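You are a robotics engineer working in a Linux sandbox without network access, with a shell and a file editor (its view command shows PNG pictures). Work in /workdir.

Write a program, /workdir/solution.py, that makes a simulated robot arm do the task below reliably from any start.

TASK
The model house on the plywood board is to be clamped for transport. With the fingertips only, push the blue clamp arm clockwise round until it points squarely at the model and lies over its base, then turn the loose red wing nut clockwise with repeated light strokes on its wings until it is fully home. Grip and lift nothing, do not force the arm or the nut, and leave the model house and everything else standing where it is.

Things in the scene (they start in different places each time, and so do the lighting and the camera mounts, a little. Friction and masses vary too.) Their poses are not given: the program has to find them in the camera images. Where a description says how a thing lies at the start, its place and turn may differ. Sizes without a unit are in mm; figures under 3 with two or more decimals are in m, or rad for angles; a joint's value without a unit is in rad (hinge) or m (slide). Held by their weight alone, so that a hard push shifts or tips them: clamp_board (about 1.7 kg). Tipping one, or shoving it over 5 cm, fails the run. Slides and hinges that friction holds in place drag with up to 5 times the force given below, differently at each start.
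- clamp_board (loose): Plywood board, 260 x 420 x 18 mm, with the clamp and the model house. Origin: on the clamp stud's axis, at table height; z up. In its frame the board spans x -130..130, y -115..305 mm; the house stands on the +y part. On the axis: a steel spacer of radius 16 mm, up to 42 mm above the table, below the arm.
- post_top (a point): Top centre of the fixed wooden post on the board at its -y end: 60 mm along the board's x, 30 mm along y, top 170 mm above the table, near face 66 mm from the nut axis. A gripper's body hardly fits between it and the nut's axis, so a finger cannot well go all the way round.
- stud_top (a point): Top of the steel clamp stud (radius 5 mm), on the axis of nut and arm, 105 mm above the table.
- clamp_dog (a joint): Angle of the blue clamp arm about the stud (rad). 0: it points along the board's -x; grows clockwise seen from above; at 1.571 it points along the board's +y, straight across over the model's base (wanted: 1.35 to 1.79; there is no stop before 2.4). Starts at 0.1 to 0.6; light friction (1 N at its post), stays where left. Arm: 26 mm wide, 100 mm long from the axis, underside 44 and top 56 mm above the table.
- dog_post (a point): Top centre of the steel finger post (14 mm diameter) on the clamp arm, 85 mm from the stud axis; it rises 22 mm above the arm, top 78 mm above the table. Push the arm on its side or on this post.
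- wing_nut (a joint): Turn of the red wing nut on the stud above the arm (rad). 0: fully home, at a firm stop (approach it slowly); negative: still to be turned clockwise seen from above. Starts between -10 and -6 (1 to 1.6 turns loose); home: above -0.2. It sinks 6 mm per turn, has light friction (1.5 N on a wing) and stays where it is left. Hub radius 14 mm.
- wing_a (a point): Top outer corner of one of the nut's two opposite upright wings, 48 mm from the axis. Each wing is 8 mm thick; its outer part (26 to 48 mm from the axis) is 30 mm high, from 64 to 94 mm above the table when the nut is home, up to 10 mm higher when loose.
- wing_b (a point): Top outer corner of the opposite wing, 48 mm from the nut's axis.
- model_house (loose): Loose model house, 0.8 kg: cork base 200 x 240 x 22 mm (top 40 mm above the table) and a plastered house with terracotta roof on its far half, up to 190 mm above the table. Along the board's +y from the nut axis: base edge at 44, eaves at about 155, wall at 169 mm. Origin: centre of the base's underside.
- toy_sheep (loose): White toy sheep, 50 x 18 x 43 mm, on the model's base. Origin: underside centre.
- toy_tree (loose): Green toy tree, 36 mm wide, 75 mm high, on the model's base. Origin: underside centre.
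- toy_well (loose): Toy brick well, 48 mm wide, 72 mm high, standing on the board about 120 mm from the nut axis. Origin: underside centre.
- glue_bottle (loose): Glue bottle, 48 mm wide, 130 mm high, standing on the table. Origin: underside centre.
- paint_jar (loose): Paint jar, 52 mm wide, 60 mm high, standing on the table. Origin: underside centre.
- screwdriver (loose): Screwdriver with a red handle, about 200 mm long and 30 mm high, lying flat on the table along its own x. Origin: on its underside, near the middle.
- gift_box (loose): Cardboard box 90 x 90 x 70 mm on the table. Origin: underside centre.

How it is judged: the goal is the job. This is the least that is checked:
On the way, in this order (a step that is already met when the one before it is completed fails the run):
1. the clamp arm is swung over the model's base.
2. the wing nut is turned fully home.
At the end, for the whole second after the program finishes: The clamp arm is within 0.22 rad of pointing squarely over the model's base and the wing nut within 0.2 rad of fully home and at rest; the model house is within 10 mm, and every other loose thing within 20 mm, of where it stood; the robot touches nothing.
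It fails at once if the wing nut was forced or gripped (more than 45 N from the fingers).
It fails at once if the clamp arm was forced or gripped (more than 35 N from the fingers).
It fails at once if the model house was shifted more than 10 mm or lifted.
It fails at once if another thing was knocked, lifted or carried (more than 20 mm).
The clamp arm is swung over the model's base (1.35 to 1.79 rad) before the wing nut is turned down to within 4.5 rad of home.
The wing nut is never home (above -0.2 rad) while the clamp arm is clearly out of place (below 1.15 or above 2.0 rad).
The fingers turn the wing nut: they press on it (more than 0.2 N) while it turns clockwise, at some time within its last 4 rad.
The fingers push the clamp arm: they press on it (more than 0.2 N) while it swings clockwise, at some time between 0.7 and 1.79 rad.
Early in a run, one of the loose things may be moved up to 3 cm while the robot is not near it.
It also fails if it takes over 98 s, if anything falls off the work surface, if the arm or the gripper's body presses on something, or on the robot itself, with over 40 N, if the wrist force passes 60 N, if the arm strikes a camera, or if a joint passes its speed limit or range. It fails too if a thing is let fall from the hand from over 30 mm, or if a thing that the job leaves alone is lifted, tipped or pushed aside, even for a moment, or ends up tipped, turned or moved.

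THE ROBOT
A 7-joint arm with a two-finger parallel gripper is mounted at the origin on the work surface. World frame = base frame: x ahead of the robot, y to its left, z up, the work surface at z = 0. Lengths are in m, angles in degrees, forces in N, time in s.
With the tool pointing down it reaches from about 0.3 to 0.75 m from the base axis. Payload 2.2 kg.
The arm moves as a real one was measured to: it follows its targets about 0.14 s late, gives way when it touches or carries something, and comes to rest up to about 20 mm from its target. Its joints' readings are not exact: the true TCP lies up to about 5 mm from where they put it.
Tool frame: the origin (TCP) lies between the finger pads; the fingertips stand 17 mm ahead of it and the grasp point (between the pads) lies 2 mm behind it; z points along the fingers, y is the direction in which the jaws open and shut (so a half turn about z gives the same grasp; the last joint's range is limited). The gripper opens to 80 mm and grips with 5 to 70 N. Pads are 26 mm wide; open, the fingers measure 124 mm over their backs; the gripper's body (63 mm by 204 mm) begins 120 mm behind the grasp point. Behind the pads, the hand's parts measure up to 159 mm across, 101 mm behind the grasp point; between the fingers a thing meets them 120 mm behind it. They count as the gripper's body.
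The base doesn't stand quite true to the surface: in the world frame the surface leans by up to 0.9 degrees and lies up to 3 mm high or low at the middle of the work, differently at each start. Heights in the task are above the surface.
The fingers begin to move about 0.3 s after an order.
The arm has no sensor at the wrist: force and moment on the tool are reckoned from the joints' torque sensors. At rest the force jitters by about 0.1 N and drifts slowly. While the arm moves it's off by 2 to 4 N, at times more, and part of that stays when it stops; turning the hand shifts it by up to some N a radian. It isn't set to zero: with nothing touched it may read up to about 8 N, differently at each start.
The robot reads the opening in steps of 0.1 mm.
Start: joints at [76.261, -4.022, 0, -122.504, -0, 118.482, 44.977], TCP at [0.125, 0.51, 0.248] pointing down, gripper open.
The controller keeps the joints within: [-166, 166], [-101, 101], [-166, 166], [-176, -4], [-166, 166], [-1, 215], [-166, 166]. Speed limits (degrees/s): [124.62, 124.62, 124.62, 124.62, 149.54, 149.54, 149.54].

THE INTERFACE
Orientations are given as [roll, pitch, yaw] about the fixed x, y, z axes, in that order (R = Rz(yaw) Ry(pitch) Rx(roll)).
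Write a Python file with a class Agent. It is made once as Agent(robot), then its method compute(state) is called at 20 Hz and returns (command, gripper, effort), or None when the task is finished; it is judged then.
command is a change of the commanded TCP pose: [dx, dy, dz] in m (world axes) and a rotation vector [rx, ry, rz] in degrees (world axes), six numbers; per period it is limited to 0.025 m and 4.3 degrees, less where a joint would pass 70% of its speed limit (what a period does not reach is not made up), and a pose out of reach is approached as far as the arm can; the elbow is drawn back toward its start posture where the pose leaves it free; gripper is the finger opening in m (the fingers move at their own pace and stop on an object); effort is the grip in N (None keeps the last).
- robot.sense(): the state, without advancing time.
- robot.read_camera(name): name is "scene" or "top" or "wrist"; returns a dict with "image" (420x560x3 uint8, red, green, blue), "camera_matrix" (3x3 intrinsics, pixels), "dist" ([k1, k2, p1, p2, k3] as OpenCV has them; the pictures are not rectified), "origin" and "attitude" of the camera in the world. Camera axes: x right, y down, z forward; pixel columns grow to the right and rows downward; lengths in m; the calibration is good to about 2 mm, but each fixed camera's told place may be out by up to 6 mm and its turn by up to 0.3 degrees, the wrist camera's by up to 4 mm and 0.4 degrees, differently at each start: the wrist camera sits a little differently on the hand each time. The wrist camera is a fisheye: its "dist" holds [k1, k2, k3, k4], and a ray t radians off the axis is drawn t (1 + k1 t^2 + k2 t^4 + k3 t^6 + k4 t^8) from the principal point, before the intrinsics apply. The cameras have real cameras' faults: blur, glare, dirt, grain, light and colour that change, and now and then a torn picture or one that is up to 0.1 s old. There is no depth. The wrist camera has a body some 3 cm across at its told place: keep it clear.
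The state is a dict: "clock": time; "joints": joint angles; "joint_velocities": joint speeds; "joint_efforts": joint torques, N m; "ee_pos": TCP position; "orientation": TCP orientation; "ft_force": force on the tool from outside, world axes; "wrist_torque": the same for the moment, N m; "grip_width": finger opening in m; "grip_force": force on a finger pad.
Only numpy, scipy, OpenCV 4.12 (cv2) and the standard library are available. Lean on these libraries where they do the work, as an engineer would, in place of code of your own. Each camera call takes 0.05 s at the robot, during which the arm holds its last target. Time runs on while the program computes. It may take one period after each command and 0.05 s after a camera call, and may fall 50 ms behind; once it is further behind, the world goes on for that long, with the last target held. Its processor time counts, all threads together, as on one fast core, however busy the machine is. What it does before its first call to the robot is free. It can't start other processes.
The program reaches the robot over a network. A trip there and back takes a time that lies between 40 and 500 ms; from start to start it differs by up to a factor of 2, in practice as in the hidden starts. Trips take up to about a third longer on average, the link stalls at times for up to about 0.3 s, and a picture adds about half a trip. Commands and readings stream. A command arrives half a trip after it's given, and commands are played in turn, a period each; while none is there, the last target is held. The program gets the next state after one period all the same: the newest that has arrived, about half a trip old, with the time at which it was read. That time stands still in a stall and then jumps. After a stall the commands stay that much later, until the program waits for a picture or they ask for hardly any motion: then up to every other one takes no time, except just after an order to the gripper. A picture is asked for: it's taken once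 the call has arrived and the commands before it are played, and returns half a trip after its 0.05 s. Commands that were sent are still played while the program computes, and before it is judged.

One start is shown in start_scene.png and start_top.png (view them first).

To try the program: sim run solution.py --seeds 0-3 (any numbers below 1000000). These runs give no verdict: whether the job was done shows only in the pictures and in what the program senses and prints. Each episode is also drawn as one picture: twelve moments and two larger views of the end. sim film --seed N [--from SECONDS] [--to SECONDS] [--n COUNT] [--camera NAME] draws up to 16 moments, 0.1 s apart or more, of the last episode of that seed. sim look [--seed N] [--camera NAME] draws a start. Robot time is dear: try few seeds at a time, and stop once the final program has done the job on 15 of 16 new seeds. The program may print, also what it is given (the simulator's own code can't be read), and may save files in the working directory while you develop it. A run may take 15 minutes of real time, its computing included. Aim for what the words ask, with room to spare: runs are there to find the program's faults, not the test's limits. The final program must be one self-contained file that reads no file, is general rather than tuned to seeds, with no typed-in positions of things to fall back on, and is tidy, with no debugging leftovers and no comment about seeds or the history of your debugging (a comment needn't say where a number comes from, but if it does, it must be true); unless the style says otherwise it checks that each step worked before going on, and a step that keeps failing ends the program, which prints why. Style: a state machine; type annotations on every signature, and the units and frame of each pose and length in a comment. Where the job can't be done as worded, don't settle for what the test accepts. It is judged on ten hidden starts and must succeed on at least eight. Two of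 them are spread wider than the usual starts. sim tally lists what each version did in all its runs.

View /workdir/start_scene.png

View /workdir/start_top.png

```bash
cd /workdir; ls -la; sim --help; sim run --help; sim look --help; sim film --help; nproc; python3 -V
```

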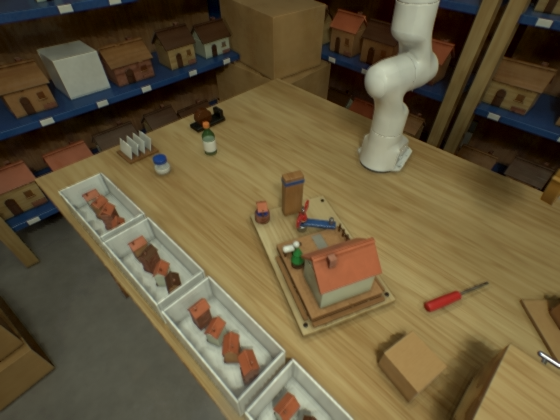

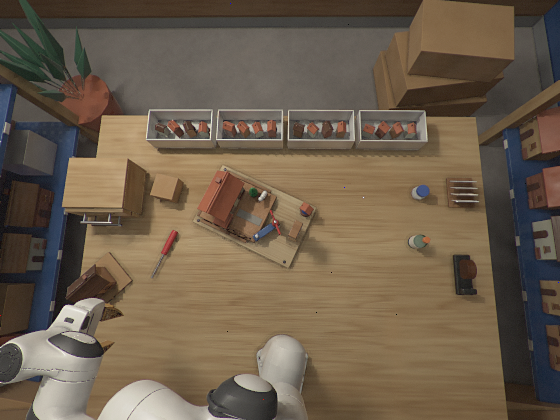

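```text
total 652
drwxr-xr-x  3 agent agent   4096 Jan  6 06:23 .
drwxr-xr-x 23 root  root    4096 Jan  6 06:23 ..
drwxr-xr-x  2 agent agent   4096 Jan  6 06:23 pics
-rw-r--r--  1 agent agent 307981 Jan  1  1970 start_scene.png
-rw-r--r--  1 agent agent 340357 Jan  1  1970 start_top.png
usage: sim [-h] {run,look,film,tally} ...

positional arguments:
  {run,look,film,tally}

options:
  -h, --help            show this help message and exit
usage: sim run [-h] [--seeds SEEDS] [--film] program

positional arguments:
  program

options:
  -h, --help     show this help message and exit
  --seeds SEEDS
  --film
usage: sim look [-h] [--seed SEED] [--camera CAMERA]

options:
  -h, --help       show this help message and exit
  --seed SEED
  --camera CAMERA
usage: sim film [-h] [--seed SEED] [--from START] [--to STOP] [--n N]
                [--camera CAMERA]

options:
  -h, --help       show this help message and exit
  --seed SEED
  --from START
  --to STOP
  --n N
  --camera CAMERA
4
Python 3.13.15
```

```bash
cd /workdir; for s in 0 1 2 3 4 5 6 7; do sim look --seed $s --camera top; done; sim look --seed 0 --camera wrist; sim look --seed 0; ls pics; sim tally; python3 -c "import cv2,scipy,numpy;print(cv2.__version__,scipy.__version__,numpy.__version__)"; python3 -c "import matplotlib"
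```

```text
picture: /workdir/pics/look_1.png
picture: /workdir/pics/look_2.png
picture: /workdir/pics/look_3.png
picture: /workdir/pics/look_4.png
picture: /workdir/pics/look_5.png
picture: /workdir/pics/look_6.png
picture: /workdir/pics/look_7.png
picture: /workdir/pics/look_8.png
picture: /workdir/pics/look_9.png
picture: /workdir/pics/look_10.png
look_1.png
look_10.png
look_2.png
look_3.png
look_4.png
look_5.png
look_6.png
look_7.png
look_8.png
look_9.png
no runs yet
4.12.0 1.16.1 2.3.5
Traceback (most recent call last):
  File "<string>", line 1, in <module>
    import matplotlib
ModuleNotFoundError: No module named 'matplotlib'
```

```bash
cd /workdir; python3 -c "
import cv2,numpy as np
I=[cv2.imread(f'pics/look_{i}.png') for i in range(1,11)]
print([i.shape for i in I])
I=[cv2.resize(i,(560,420)) for i in I]
cv2.imwrite('m.png',np.vstack([np.hstack(I[0:3]),np.hstack(I[3:6]),np.hstack(I[6:9])]))"
```

View /workdir/m.png

```text
[(420, 560, 3), (420, 560, 3), (420, 560, 3), (420, 560, 3), (420, 560, 3), (420, 560, 3), (420, 560, 3), (420, 560, 3), (420, 560, 3), (420, 560, 3)]
```

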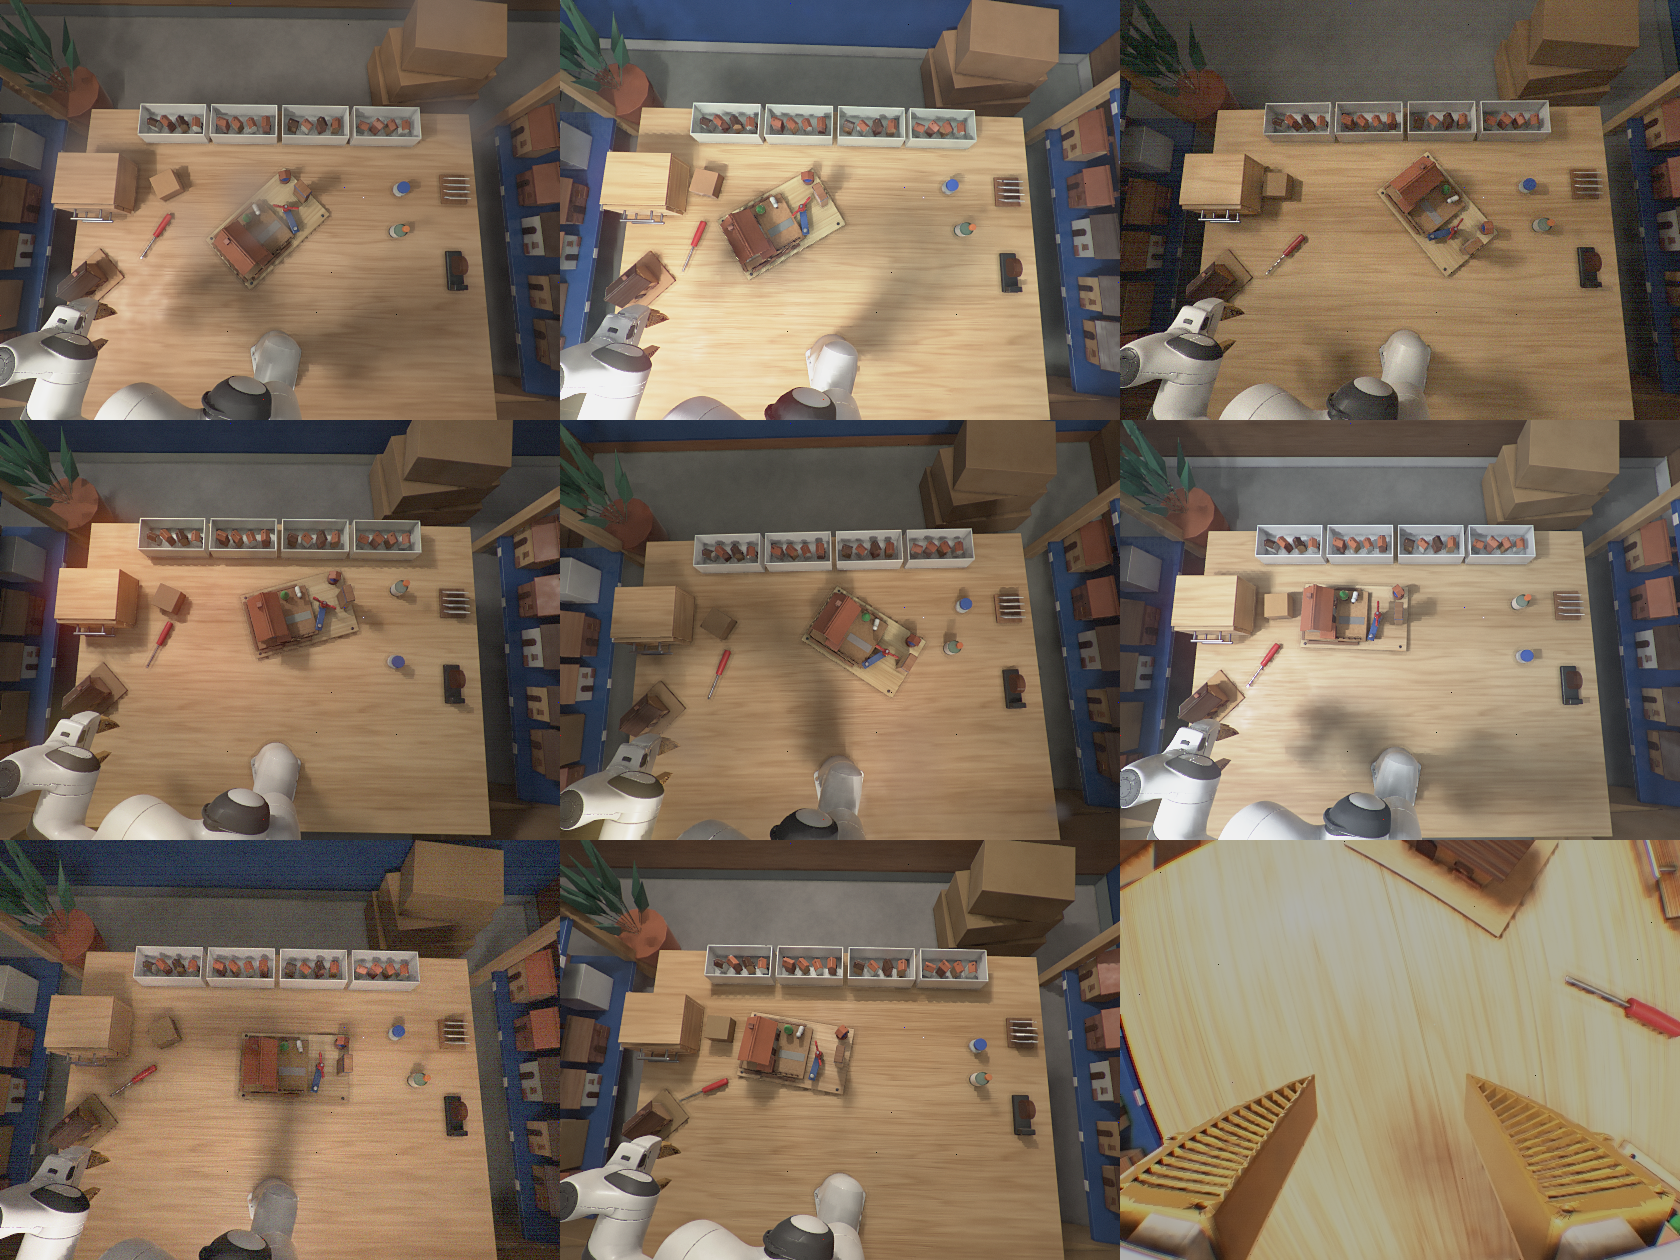

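```bash
cd /workdir; mkdir -p dev data; cat > dev/dump.py <<'E'
import pickle,time,numpy as np,os
class Agent:
    def __init__(s,robot): s.r=robot; s.n=0; s.d=[]
    def compute(s,st):
        if s.n==0:
            for c in ['top','scene','wrist','top']:
                t=s.r.sense()['clock']; im=s.r.read_camera(c); s.d.append((c,im)); print(c,t,s.r.sense()['clock'],{k:np.round(v,4).tolist() for k,v in im.items() if k!='image'} if len(s.d)<4 else '')
            print(st)
            pickle.dump(s.d,open('/workdir/data/dump%d.pkl'%len([f for f in os.listdir('/workdir/data') if f.startswith('dump')]),'wb'))
        return None
E
sim run dev/dump.py --seeds 0-2; ls data pics
```

```text
seed 0: ran (2.24 s)
  peaks (forces smoothed over 0.04 s; joint_speed as a share of its limit): {'wrist_N': 0.03, 'joint_speed': 0.0}
  printed:
    top 0.0 0.175 {'camera_matrix': [[320.5563, 0.0, 281.67], [0.0, 320.6525, 203.8388], [0.0, 0.0, 1.0]], 'dist': [-0.0326, 0.0369, -0.0002, -0.0002, -0.0128], 'origin': [0.3311, -0.027, 1.2619], 'attitude': [-170.107, 0.4431, -89.3743]}
    scene 0.175 0.4167 {'camera_matrix': [[330.4875, 0.0, 285.8], [0.0, 330.4875, 208.625], [0.0, 0.0, 1.0]], 'dist': [0.0532, 0.0, 0.0, 0.0, 0.0], 'origin': [1.0184, 0.4258, 0.7783], 'attitude': [-134.8204, -0.7845, 132.6764]}
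    wrist 0.4167 0.6333 {'camera_matrix': [[366.8875, 0.0, 279.5], [0.0, 366.625, 209.5], [0.0, 0.0, 1.0]], 'dist': [-0.012, 0.0, 0.0, 0.0], 'origin': [0.1465, 0.5726, 0.4159], 'attitude': [167.1399, 0.0004, -13.7355]}
    top 0.6333 0.8833 
    {'clock': 0.0, 'joints': array([ 7.62605759e+01, -4.03459481e+00,  1.98506880e-04, -1.22576020e+02,
           -1.55814067e-05,  1.18475480e+02,  4.49773812e+01]), 'joint_velocities': array([-0.09877611, -0.04246528, -0.07271789,  0.00763763,  0.05191868,
            0.16501663,  0.02543876]), 'joint_efforts': array([  0.92532018, -30.79397448,   0.82573863,  23.99936148,
             0.99567846,   1.94503879,  -0.26796983]), 'ee_pos': array([0.12456422, 0.50946654, 0.24762141]), 'orientation': array([1.79999972e+02, 6.59445280e-02, 7.62605870e+01]), 'ft_force': array([ 2.38995224,  3.42745647, -5.66660734]), 'wrist_torque': array([ 0.44312457, -0.65005029, -0.20810833]), 'grip_force': 0.0, 'grip_width': 0.08055100000000001}
seed 1: ran (2.68 s)
  peaks (forces smoothed over 0.04 s; joint_speed as a share of its limit): {'wrist_N': 0.03, 'joint_speed': 0.0}
  printed:
    top 0.0 0.2333 {'camera_matrix': [[320.5563, 0.0, 281.67], [0.0, 320.6525, 203.8388], [0.0, 0.0, 1.0]], 'dist': [-0.0326, 0.0369, -0.0002, -0.0002, -0.0128], 'origin': [0.3456, 0.0052, 1.2434], 'attitude': [-170.5243, -1.5746, -89.17]}
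    scene 0.2333 0.5833 {'camera_matrix': [[330.4875, 0.0, 285.8], [0.0, 330.4875, 208.625], [0.0, 0.0, 1.0]], 'dist': [0.0532, 0.0, 0.0, 0.0, 0.0], 'origin': [1.0119, 0.4536, 0.7661], 'attitude': [-135.0057, 0.3982, 135.2163]}
    wrist 0.5833 0.9333 {'camera_matrix': [[366.8875, 0.0, 279.5], [0.0, 366.625, 209.5], [0.0, 0.0, 1.0]], 'dist': [-0.012, 0.0, 0.0, 0.0], 'origin': [0.1465, 0.5726, 0.4159], 'attitude': [167.1397, 0.0004, -13.7355]}
    top 0.9333 1.2833 
    {'clock': 0.0, 'joints': array([ 7.62607099e+01, -4.03463480e+00,  2.43125776e-05, -1.22576209e+02,
            1.98726291e-05,  1.18475494e+02,  4.49771312e+01]), 'joint_velocities': array([-0.08729498, -0.02211892,  0.11046936,  0.10869221,  0.07087005,
            0.09424741,  0.03291253]), 'joint_efforts': array([  0.44130903, -28.27340161,   0.36570937,  24.66081672,
             0.52645835,   3.25235524,  -0.24872458]), 'ee_pos': array([0.12456414, 0.50946531, 0.24762026]), 'orientation': array([-1.79999984e+02,  6.60800028e-02,  7.62607805e+01]), 'ft_force': array([ 0.18825963, -4.09885895, -1.48364238]), 'wrist_torque': array([-0.20764434,  0.04858535, -0.18309258]), 'grip_force': 0.0, 'grip_width': 0.08055100000000001}
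seed 2: ran (2.48 s)
  peaks (forces smoothed over 0.04 s; joint_speed as a share of its limit): {'wrist_N': 0.03, 'joint_speed': 0.0}
  printed:
    top 0.0 0.2167 {'camera_matrix': [[320.5563, 0.0, 281.67], [0.0, 320.6525, 203.8388], [0.0, 0.0, 1.0]], 'dist': [-0.0326, 0.0369, -0.0002, -0.0002, -0.0128], 'origin': [0.3247, -0.0374, 1.2411], 'attitude': [-169.9648, 2.356, -89.8619]}
    scene 0.2167 0.4917 {'camera_matrix': [[330.4875, 0.0, 285.8], [0.0, 330.4875, 208.625], [0.0, 0.0, 1.0]], 'dist': [0.0532, 0.0, 0.0, 0.0, 0.0], 'origin': [0.9887, 0.4505, 0.7721], 'attitude': [-134.9747, -1.1623, 136.0023]}
    wrist 0.4917 0.8 {'camera_matrix': [[366.8875, 0.0, 279.5], [0.0, 366.625, 209.5], [0.0, 0.0, 1.0]], 'dist': [-0.012, 0.0, 0.0, 0.0], 'origin': [0.1465, 0.5726, 0.4159], 'attitude': [167.14, 0.0004, -13.7356]}
    top 0.8 1.1 
    {'clock': 0.0, 'joints': array([ 7.62608859e+01, -4.03446004e+00,  1.23940389e-05, -1.22576030e+02,
           -1.12605232e-04,  1.18475986e+02,  4.49772285e+01]), 'joint_velocities': array([ 0.06434115,  0.01535539,  0.06510591, -0.07179467,  0.05625514,
            0.02808197,  0.01179252]), 'joint_efforts': array([  0.07989708, -30.57769216,   0.03064609,  25.26787173,
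             0.1841305 ,   2.91423051,  -0.14113284]), 'ee_pos': array([0.12456401, 0.509469  , 0.24762087]), 'orientation': array([1.79999900e+02, 6.55836479e-02, 7.62609104e+01]), 'ft_force': array([-0.18911529, -0.87839081, -5.0841777 ]), 'wrist_torque': array([ 0.16606428,  0.36561819, -0.07121467]), 'grip_force': 0.0, 'grip_width': 0.08055100000000001}
3 run
data:
dump0.pkl
dump1.pkl
dump2.pkl

pics:
look_1.png
look_10.png
look_2.png
look_3.png
look_4.png
look_5.png
look_6.png
look_7.png
look_8.png
look_9.png
```

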